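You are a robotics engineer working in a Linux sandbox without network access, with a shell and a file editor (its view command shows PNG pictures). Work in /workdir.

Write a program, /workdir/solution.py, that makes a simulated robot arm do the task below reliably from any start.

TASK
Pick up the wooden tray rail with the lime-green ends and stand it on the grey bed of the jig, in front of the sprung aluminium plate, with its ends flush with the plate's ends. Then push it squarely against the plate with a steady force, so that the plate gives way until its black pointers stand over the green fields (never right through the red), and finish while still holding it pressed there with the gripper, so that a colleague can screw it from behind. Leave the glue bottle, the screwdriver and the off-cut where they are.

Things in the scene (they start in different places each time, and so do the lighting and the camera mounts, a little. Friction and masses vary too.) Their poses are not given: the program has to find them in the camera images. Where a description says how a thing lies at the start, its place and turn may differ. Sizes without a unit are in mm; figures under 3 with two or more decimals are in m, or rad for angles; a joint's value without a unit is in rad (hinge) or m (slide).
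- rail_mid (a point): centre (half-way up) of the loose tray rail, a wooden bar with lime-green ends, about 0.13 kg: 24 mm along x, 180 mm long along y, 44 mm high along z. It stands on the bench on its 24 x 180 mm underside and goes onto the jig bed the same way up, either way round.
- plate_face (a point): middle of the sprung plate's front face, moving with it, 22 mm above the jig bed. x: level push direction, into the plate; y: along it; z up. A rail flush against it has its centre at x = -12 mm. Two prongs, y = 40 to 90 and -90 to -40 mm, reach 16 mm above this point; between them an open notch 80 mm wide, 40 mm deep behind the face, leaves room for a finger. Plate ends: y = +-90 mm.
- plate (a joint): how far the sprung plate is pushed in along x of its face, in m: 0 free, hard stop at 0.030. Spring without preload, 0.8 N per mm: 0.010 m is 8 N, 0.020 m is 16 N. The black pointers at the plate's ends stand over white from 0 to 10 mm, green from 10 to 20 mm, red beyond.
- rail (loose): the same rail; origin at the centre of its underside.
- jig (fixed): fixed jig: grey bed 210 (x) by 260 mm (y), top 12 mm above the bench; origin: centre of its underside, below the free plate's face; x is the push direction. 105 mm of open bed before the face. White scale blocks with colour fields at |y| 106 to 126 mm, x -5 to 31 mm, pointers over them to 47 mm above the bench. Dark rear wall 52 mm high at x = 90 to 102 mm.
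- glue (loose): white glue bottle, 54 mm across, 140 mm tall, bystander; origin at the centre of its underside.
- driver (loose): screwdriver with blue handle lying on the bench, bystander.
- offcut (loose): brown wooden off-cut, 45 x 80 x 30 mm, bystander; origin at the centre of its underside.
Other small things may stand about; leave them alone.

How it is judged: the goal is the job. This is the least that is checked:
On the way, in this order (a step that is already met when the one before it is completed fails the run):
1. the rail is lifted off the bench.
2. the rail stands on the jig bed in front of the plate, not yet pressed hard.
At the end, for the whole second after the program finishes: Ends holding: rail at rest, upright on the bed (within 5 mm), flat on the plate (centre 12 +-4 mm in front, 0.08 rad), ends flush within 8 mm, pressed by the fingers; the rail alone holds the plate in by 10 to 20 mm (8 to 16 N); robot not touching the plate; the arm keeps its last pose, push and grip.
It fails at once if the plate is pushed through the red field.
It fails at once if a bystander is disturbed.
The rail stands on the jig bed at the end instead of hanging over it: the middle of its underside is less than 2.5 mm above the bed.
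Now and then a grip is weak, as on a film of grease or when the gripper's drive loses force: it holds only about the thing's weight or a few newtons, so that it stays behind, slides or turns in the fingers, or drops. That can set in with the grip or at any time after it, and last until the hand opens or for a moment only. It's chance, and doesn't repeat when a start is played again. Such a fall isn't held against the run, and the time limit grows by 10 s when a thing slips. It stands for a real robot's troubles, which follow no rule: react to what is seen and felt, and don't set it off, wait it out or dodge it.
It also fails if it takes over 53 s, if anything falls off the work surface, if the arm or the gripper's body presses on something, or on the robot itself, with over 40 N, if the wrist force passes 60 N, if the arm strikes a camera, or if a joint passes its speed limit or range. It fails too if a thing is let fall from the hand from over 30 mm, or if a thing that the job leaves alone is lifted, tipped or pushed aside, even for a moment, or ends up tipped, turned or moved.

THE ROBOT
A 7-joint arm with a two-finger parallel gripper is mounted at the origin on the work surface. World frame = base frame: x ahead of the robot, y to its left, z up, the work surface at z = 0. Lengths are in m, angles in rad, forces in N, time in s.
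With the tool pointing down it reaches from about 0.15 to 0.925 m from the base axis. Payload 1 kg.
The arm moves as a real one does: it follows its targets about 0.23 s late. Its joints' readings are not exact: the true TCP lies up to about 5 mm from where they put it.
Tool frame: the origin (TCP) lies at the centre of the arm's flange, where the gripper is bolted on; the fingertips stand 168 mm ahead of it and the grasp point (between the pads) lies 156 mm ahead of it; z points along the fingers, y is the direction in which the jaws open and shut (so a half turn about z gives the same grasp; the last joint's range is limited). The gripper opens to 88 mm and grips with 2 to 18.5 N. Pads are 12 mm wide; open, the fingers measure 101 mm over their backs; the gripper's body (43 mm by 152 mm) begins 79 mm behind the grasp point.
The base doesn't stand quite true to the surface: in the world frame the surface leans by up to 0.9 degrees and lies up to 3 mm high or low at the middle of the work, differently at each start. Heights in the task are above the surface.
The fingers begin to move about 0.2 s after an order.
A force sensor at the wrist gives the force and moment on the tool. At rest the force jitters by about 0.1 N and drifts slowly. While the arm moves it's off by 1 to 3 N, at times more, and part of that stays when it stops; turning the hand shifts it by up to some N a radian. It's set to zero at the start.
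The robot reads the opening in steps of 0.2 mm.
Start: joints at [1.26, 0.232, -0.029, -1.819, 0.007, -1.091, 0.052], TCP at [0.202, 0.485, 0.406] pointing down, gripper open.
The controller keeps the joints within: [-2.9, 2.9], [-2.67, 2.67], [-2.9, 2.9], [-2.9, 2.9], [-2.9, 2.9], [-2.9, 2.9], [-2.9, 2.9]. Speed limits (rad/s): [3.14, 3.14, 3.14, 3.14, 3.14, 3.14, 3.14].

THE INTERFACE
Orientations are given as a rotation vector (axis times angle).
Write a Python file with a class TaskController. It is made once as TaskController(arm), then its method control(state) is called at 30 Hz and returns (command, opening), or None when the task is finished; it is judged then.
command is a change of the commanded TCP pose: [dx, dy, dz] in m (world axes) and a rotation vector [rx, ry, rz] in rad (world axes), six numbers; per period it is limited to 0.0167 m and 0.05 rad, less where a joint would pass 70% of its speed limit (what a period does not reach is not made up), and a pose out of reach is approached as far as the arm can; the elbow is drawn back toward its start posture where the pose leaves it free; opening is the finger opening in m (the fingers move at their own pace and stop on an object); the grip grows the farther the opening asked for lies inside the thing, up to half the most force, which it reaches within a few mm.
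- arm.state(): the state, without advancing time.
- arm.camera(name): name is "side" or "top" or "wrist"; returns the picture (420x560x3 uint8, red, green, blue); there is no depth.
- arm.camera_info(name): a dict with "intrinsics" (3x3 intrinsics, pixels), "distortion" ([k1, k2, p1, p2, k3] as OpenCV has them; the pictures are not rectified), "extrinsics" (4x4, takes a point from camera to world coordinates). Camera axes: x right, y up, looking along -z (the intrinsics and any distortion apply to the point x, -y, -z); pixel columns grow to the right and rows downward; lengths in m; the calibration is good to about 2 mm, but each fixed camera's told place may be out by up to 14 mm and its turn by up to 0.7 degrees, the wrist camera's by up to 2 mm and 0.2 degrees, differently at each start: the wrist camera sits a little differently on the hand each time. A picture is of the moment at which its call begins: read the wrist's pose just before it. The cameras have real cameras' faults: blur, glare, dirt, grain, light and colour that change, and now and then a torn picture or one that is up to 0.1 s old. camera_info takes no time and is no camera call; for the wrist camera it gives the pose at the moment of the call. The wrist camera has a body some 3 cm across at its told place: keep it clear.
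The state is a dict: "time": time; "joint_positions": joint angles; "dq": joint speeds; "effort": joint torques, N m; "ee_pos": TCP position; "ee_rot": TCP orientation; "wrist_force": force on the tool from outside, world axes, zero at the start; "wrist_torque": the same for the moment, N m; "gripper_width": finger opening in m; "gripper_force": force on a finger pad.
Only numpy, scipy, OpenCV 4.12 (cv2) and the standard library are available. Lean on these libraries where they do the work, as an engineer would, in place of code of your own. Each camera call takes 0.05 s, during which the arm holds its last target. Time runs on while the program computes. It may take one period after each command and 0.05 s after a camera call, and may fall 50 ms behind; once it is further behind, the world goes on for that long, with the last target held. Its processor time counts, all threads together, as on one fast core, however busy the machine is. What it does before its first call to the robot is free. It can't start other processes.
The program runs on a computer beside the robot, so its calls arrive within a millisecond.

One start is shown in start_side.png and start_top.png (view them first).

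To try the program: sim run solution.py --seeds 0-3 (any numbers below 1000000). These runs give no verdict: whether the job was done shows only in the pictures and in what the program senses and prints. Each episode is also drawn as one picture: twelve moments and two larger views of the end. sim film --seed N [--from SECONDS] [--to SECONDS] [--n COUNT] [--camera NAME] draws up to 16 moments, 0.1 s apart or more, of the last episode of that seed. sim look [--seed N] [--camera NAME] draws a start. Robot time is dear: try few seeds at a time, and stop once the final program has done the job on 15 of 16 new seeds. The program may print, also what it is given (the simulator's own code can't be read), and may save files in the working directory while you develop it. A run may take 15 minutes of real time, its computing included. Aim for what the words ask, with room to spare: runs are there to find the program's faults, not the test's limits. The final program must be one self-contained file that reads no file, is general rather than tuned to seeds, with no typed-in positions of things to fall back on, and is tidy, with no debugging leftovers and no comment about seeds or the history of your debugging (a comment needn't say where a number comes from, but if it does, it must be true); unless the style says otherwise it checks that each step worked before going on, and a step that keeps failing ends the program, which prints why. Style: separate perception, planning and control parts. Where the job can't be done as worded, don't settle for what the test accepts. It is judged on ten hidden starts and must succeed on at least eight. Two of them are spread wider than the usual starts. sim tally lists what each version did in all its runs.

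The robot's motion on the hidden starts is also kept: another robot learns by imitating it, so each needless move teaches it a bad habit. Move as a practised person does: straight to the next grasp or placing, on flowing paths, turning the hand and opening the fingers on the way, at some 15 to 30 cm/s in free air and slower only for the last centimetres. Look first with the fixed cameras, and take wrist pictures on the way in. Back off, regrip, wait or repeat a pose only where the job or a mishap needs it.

View /workdir/start_side.png

View /workdir/start_top.png

```bash
cd /workdir; ls -la; sim --help; sim run --help; sim look --help; sim film --help; nproc; python3 -V
```

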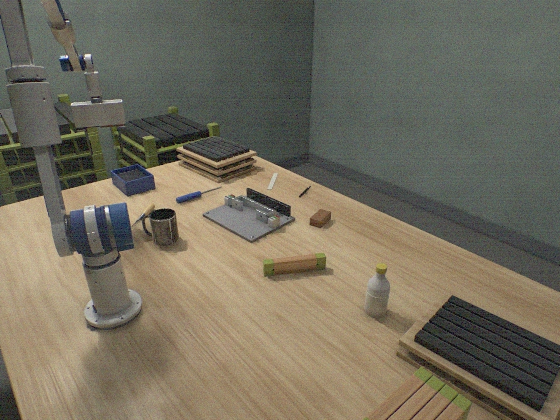

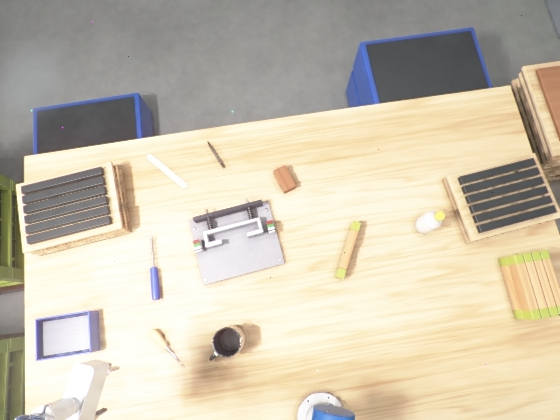

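```text
total 724
drwxr-xr-x  3 agent agent   4096 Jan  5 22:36 .
drwxr-xr-x 23 root  root    4096 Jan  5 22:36 ..
drwxr-xr-x  2 agent agent   4096 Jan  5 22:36 pics
-rw-r--r--  1 agent agent 471317 Jan  1  1970 start_side.png
-rw-r--r--  1 agent agent 250853 Jan  1  1970 start_top.png
usage: sim [-h] {run,look,film,tally} ...

positional arguments:
  {run,look,film,tally}

options:
  -h, --help            show this help message and exit
usage: sim run [-h] [--seeds SEEDS] [--film] program

positional arguments:
  program

options:
  -h, --help     show this help message and exit
  --seeds SEEDS
  --film
usage: sim look [-h] [--seed SEED] [--camera CAMERA]

options:
  -h, --help       show this help message and exit
  --seed SEED
  --camera CAMERA
usage: sim film [-h] [--seed SEED] [--from START] [--to STOP] [--n N]
                [--camera CAMERA]

options:
  -h, --help       show this help message and exit
  --seed SEED
  --from START
  --to STOP
  --n N
  --camera CAMERA
4
Python 3.13.15
```

```bash
cd /workdir; for s in 1 2 3; do sim look --seed $s; done; sim look --seed 1 --camera wrist; ls pics; sim tally
```

```text
picture: /workdir/pics/look_1.png
picture: /workdir/pics/look_2.png
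picture: /workdir/pics/look_3.png
picture: /workdir/pics/look_4.png
look_1.png
look_2.png
look_3.png
look_4.png
no runs yet
```

View /workdir/pics/look_1.png

View /workdir/pics/look_2.png

View /workdir/pics/look_4.png

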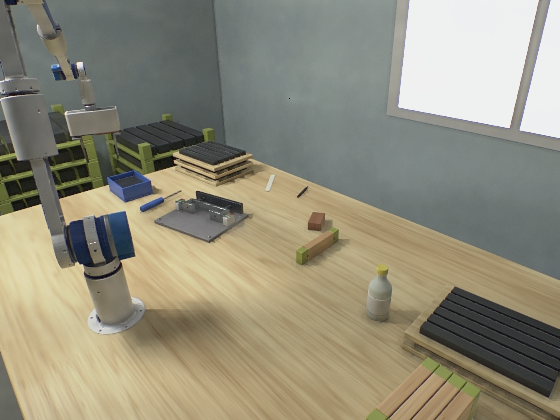

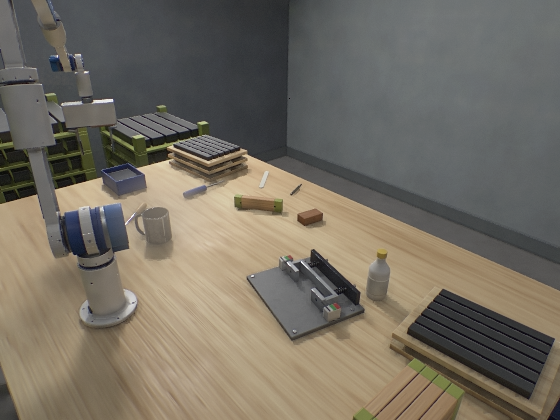

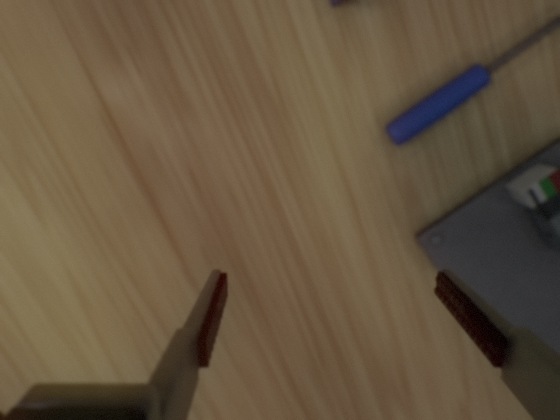

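```bash
cd /workdir; mkdir -p dev data; cat > dev/probe.py <<'E'
import numpy as np, pickle, time, os
class TaskController:
    def __init__(s, arm):
        s.arm=arm
    def control(s, st):
        d={'state':st}
        for c in ('top','side','wrist'):
            d[c]=(s.arm.camera_info(c), [s.arm.camera(c) for _ in range(2)])
        np.set_printoptions(precision=4,suppress=True)
        n=len([f for f in os.listdir('/workdir/data') if f.startswith('probe')])
        if n==0:
            print(st)
        for c in ('top','side','wrist'): print(c,d[c][0])
        pickle.dump(d,open('/workdir/data/probe%d.pkl'%n,'wb'))
        return None
E
sim run dev/probe.py --seeds 0-1; ls data pics
```

```bash
cd /workdir; mkdir -p looks; time (for s in $(seq 0 23); do p=$(sim look --seed $s --camera top | awk '{print $2}'); cp $p looks/top_$s.png; done); python3 -c "
import cv2,numpy as np
for k in range(2):
  im=[cv2.imread(f'looks/top_{i+12*k}.png') for i in range(12)]
  cv2.imwrite(f'm{k}.png',np.vstack([np.hstack(im[i*3:i*3+3]) for i in range(4)]))
"
```

```text
seed 0: ran (1.6 s)
  peaks (forces smoothed over 0.04 s; joint_speed as a share of its limit): {'wrist_N': 0.01, 'joint_speed': 0.0}
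  printed:
    top {'intrinsics': array([[381.2812,   0.    , 281.4688],
           [  0.    , 380.2575, 217.2788],
           [  0.    ,   0.    ,   1.    ]]), 'distortion': array([-0.0518,  0.0537,  0.0002,  0.0013, -0.0175]), 'extrinsics': array([[-0.0307,  0.9769, -0.2114,  0.3489],
           [-0.9995, -0.0324, -0.0044,  0.0214],
           [-0.0111,  0.2111,  0.9774,  1.1742],
           [ 0.    ,  0.    ,  0.    ,  1.    ]])}
    side {'intrinsics': array([[405.2242,   0.    , 279.6808],
           [  0.    , 405.0492, 214.365 ],
           [  0.    ,   0.    ,   1.    ]]), 'distortion': array([-0.0074, -0.0532, -0.0006,  0.    ,  0.0362]), 'extrinsics': array([[ 0.7612,  0.2952, -0.5774, -0.1914],
           [-0.6485,  0.3414, -0.6804, -0.8863],
           [-0.0037,  0.8924,  0.4513,  0.654 ],
           [ 0.    ,  0.    ,  0.    ,  1.    ]])}
    wrist {'intrinsics': array([[378.35 ,   0.   , 280.375],
           [  0.   , 378.175, 209.85 ],
           [  0.   ,   0.   ,   1.   ]]), 'distortion': array([-0.028 ,  0.0185,  0.    ,  0.    ,  0.    ]), 'extrinsics': array([[ 0.9228,  0.3703,  0.1061,  0.2091],
           [-0.3852,  0.8875,  0.253 ,  0.5615],
           [-0.0005, -0.2743,  0.9616,  0.3858],
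           [ 0.    ,  0.    ,  0.    ,  1.    ]])}
seed 1: ran (1.6 s)
  peaks (forces smoothed over 0.04 s; joint_speed as a share of its limit): {'wrist_N': 0.01, 'joint_speed': 0.0}
  printed:
    {'time': 0.0, 'joint_positions': array([ 1.2595,  0.2322, -0.0286, -1.8195,  0.0076, -1.0907,  0.0521]), 'dq': array([-0.0012, -0.    ,  0.0016,  0.0014,  0.0012,  0.0008,  0.0001]), 'effort': array([ -0.1435, -10.914 ,  -0.4374,   6.6234,  -0.2259,   0.0199,
             0.005 ]), 'ee_pos': array([0.2019, 0.4848, 0.4056]), 'ee_rot': array([ 2.6137,  1.7426, -0.001 ]), 'wrist_force': array([0., 0., 0.]), 'wrist_torque': array([ 0.0033, -0.0075,  0.0022]), 'gripper_force': 0.0, 'gripper_width': 0.088067}
    top {'intrinsics': array([[381.2812,   0.    , 281.4688],
           [  0.    , 380.2575, 217.2788],
           [  0.    ,   0.    ,   1.    ]]), 'distortion': array([-0.0518,  0.0537,  0.0002,  0.0013, -0.0175]), 'extrinsics': array([[-0.0394,  0.9774, -0.2079,  0.3359],
           [-0.9991, -0.0414, -0.0051,  0.0458],
           [-0.0136,  0.2075,  0.9781,  1.1893],
           [ 0.    ,  0.    ,  0.    ,  1.    ]])}
    side {'intrinsics': array([[405.2242,   0.    , 279.6808],
           [  0.    , 405.0492, 214.365 ],
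           [  0.    ,   0.    ,   1.    ]]), 'distortion': array([-0.0074, -0.0532, -0.0006,  0.    ,  0.0362]), 'extrinsics': array([[ 0.7475,  0.3384, -0.5715, -0.1833],
           [-0.6633,  0.3364, -0.6685, -0.8667],
           [-0.034 ,  0.8788,  0.4759,  0.6843],
           [ 0.    ,  0.    ,  0.    ,  1.    ]])}
    wrist {'intrinsics': array([[378.35 ,   0.   , 280.375],
           [  0.   , 378.175, 209.85 ],
           [  0.   ,   0.   ,   1.   ]]), 'distortion': array([-0.028 ,  0.0185,  0.    ,  0.    ,  0.    ]), 'extrinsics': array([[ 0.9228,  0.3702,  0.1063,  0.2091],
           [-0.3852,  0.8873,  0.2537,  0.5616],
           [-0.0004, -0.275 ,  0.9614,  0.3854],
           [ 0.    ,  0.    ,  0.    ,  1.    ]])}
2 run
data:
probe0.pkl
probe1.pkl

pics:
look_1.png
look_2.png
look_3.png
look_4.png
```

```text

real	0m30.155s
user	0m0.486s
sys	0m0.087s
```

View /workdir/m0.png

View /workdir/m1.png

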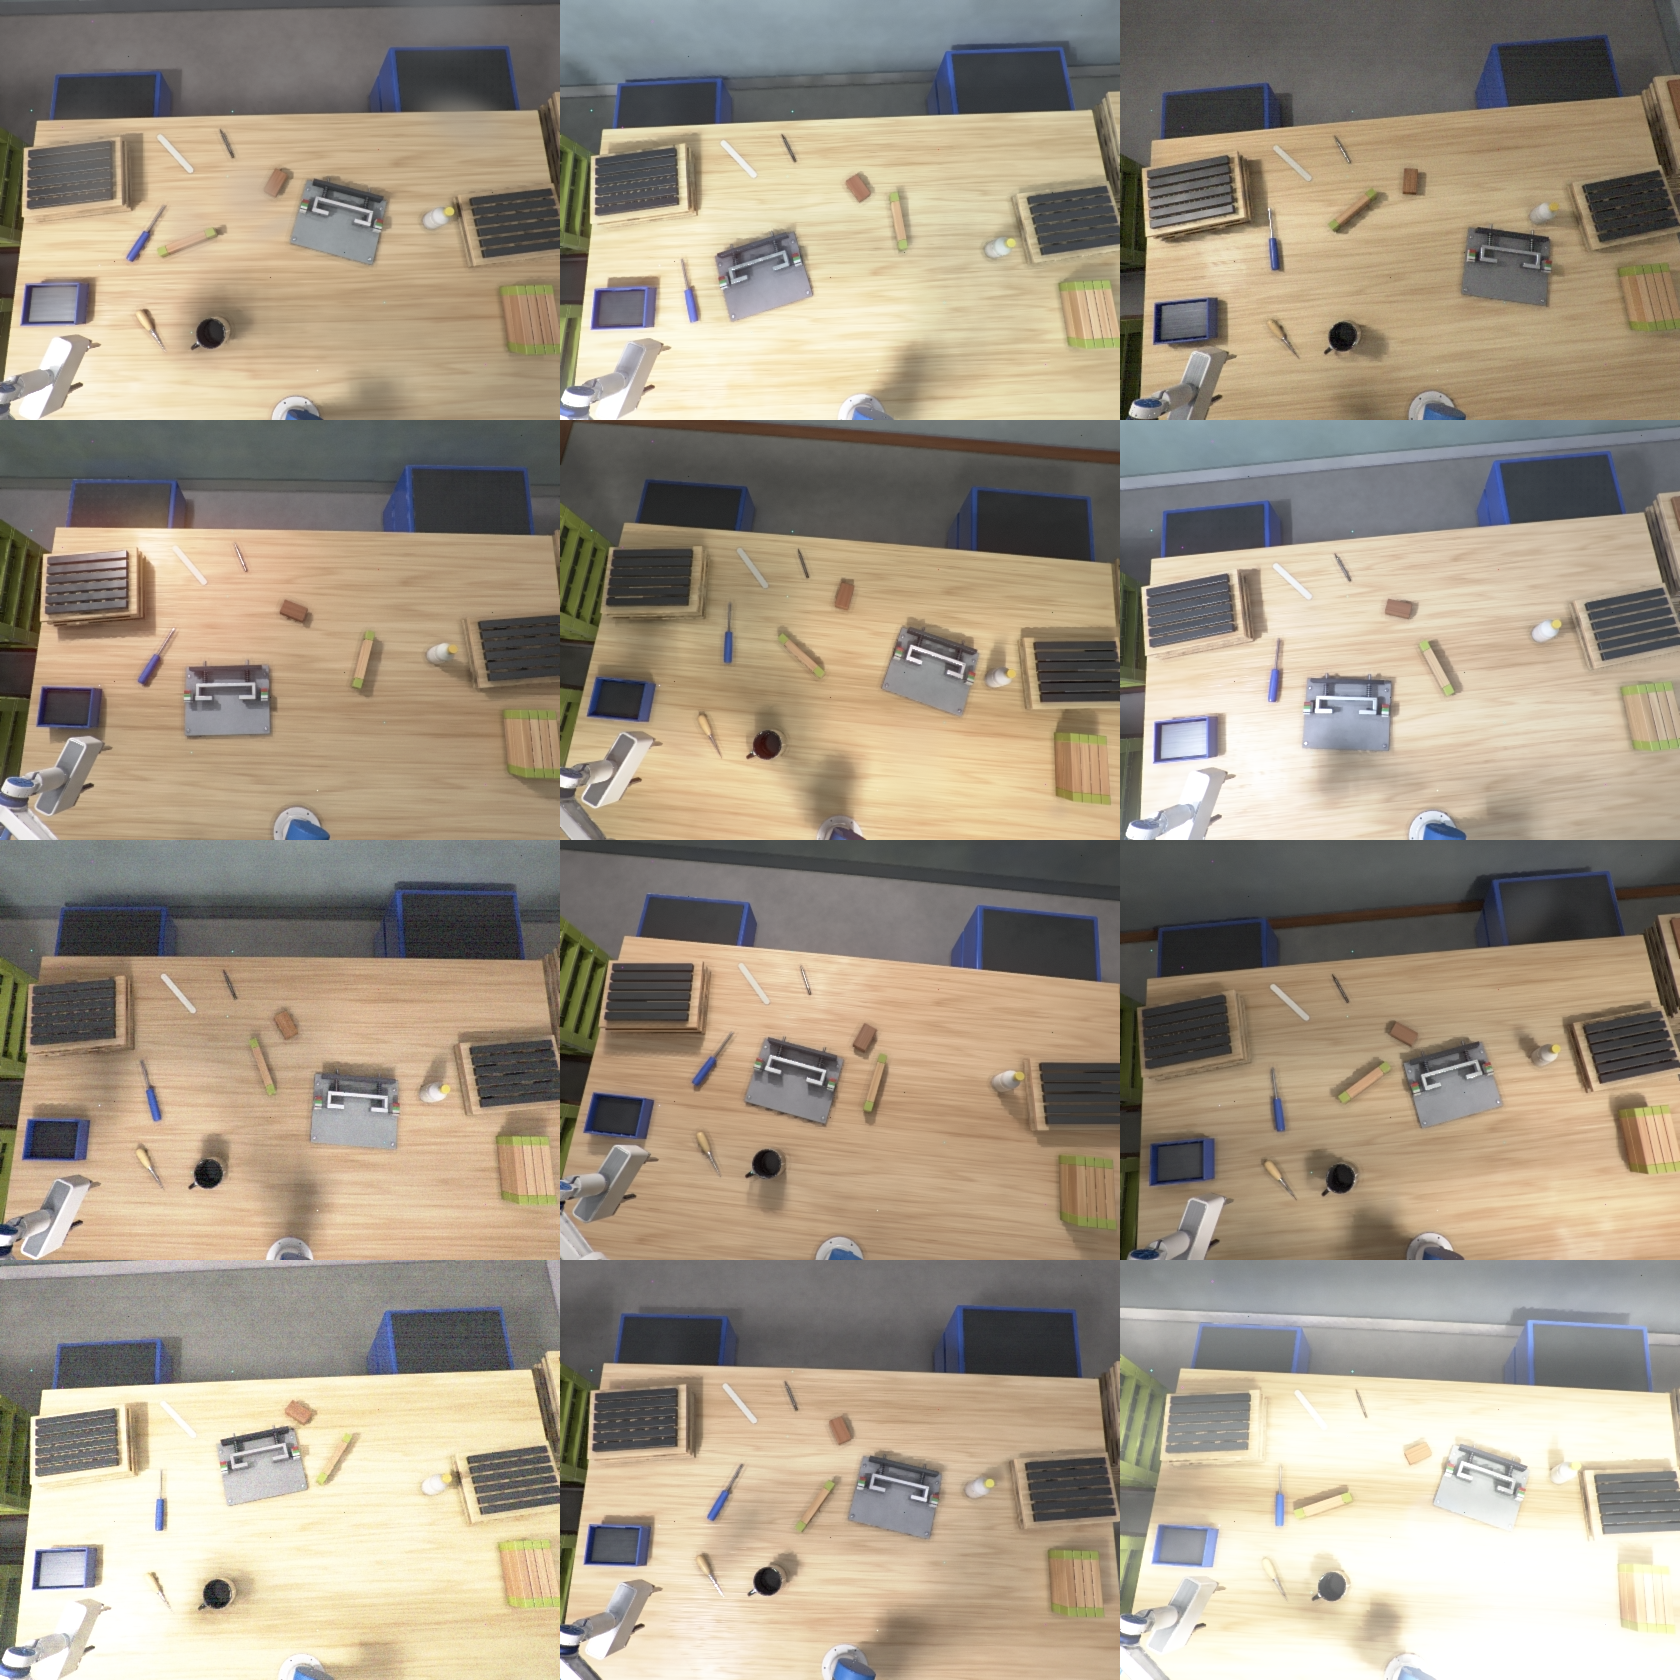

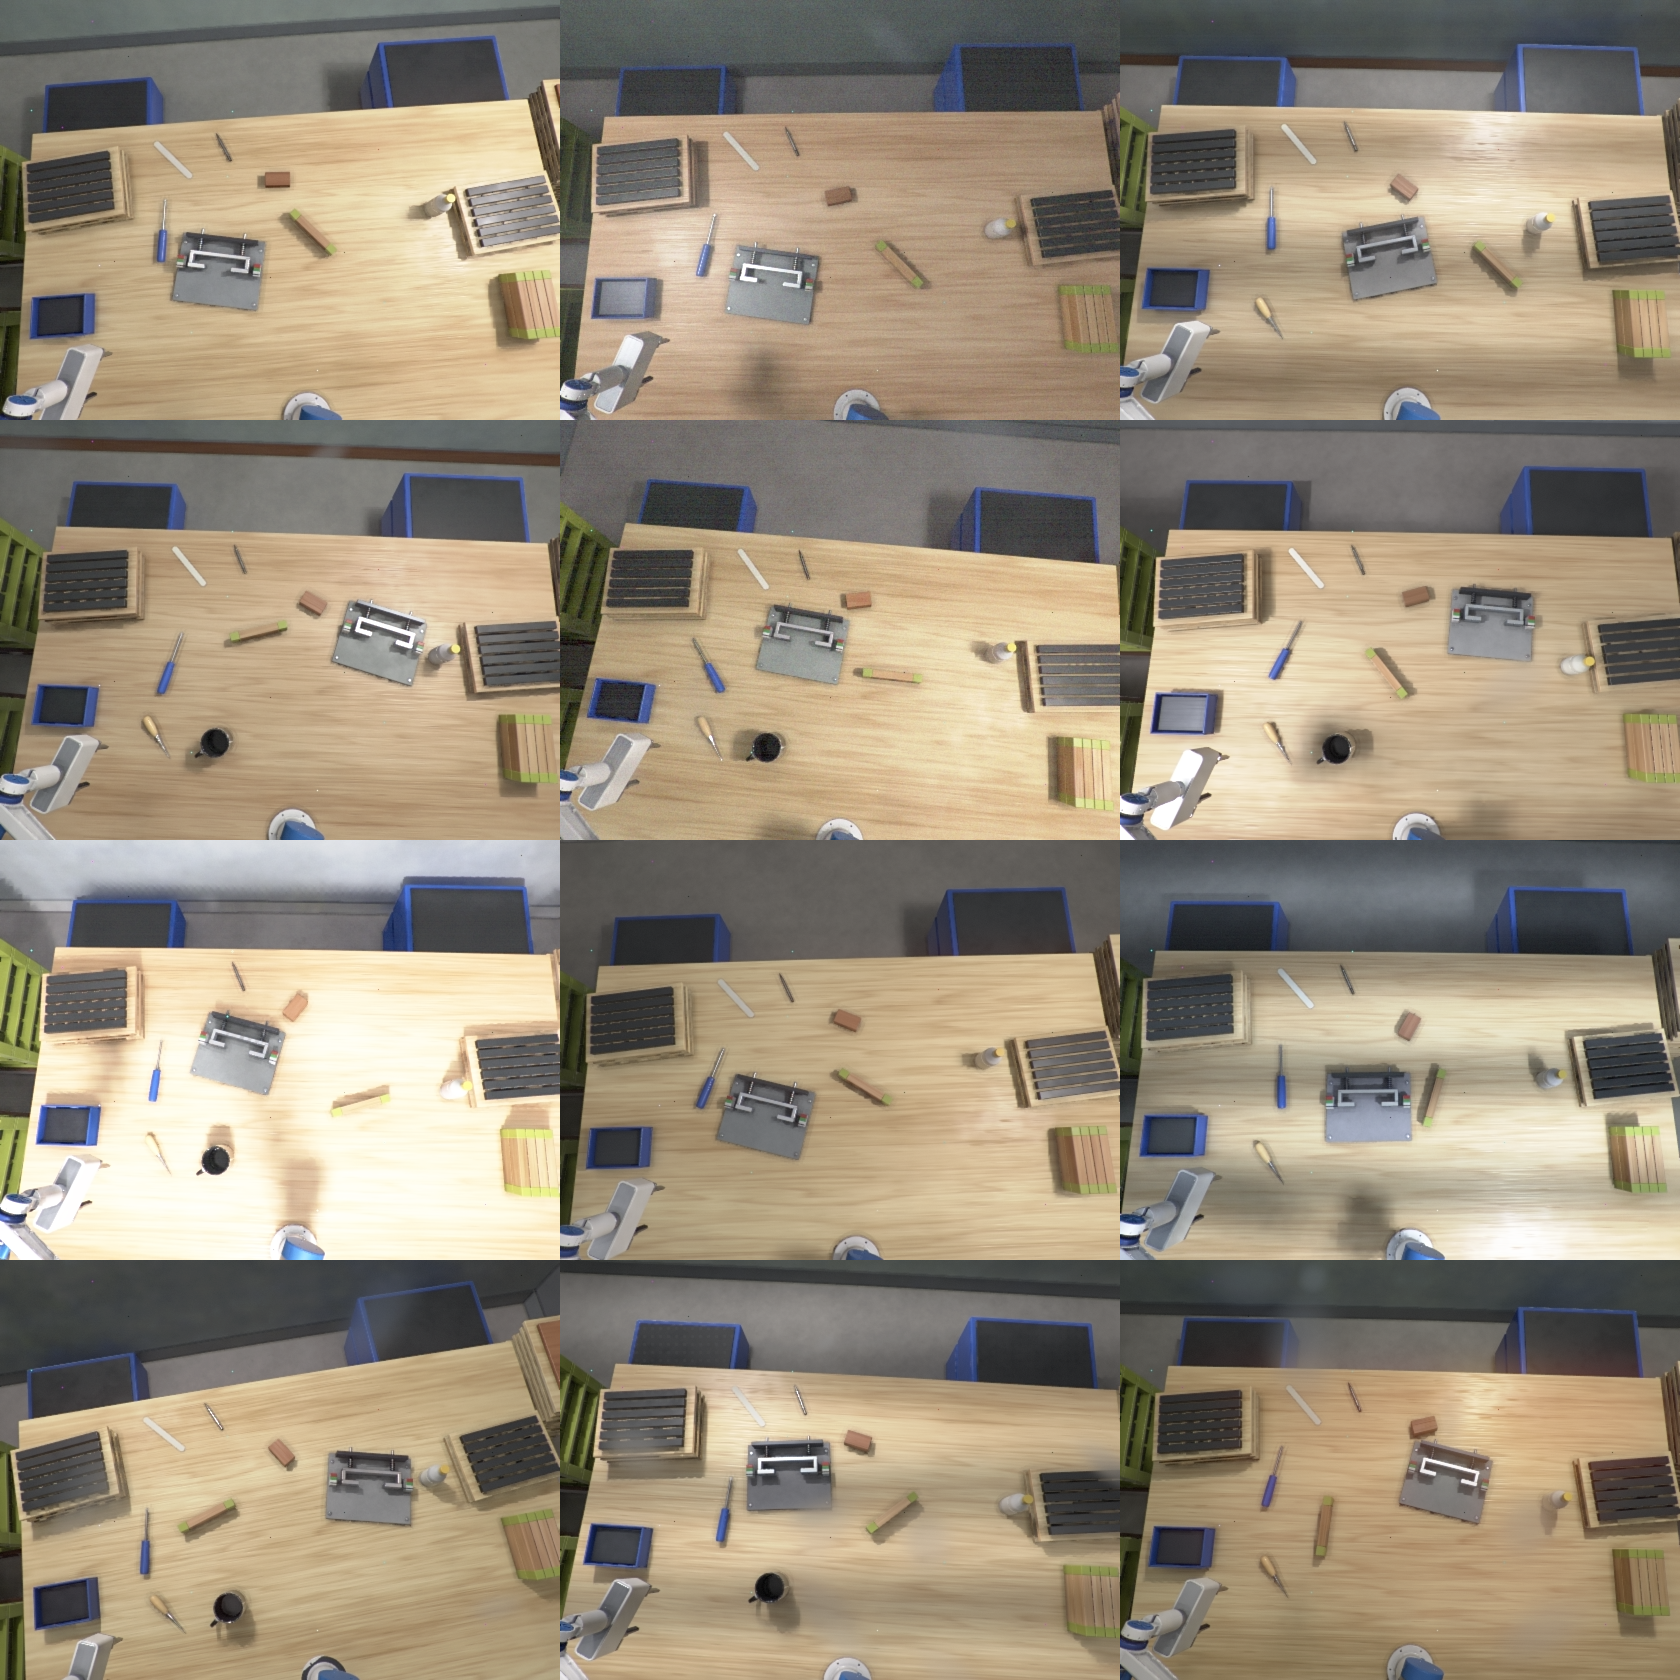

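```bash
cd /workdir; cat > dev/p.py <<'E'
import pickle,numpy as np,cv2
for n in range(2):
    d=pickle.load(open(f'data/probe{n}.pkl','rb'))
    i=d['top'][0]; print(i['extrinsics'][:3,3])
    def bp(u,v,z):
        x,y=cv2.undistortPoints(np.array([[[u,v]]],float),i['intrinsics'],i['distortion'])[0,0]
        E=i['extrinsics']; r=E[:3,:3]@[x,-y,-1]; return E[:3,3]+r*(z-E[2,3])/r[2]
    print(bp(162,252,.044),bp(213,231,.044),bp(290,243,.012),bp(375,265,.012),bp(340,218,.012))
E
python3 dev/p.py
```

```text
[0.33594134 0.04580188 1.18931143]
[0.48660023 0.41939199 0.044     ] [0.54524723 0.26295706 0.044     ] [0.503106   0.02862969 0.012     ] [ 0.42384295 -0.22930447  0.012     ] [ 0.57608438 -0.13226475  0.012     ]
[0.348888   0.02142902 1.17424759]
[0.49838467 0.38837826 0.044     ] [0.55768481 0.23467774 0.044     ] [0.51833427 0.00294653 0.012     ] [ 0.44228142 -0.25258539  0.012     ] [ 0.59193119 -0.15544767  0.012     ]
```

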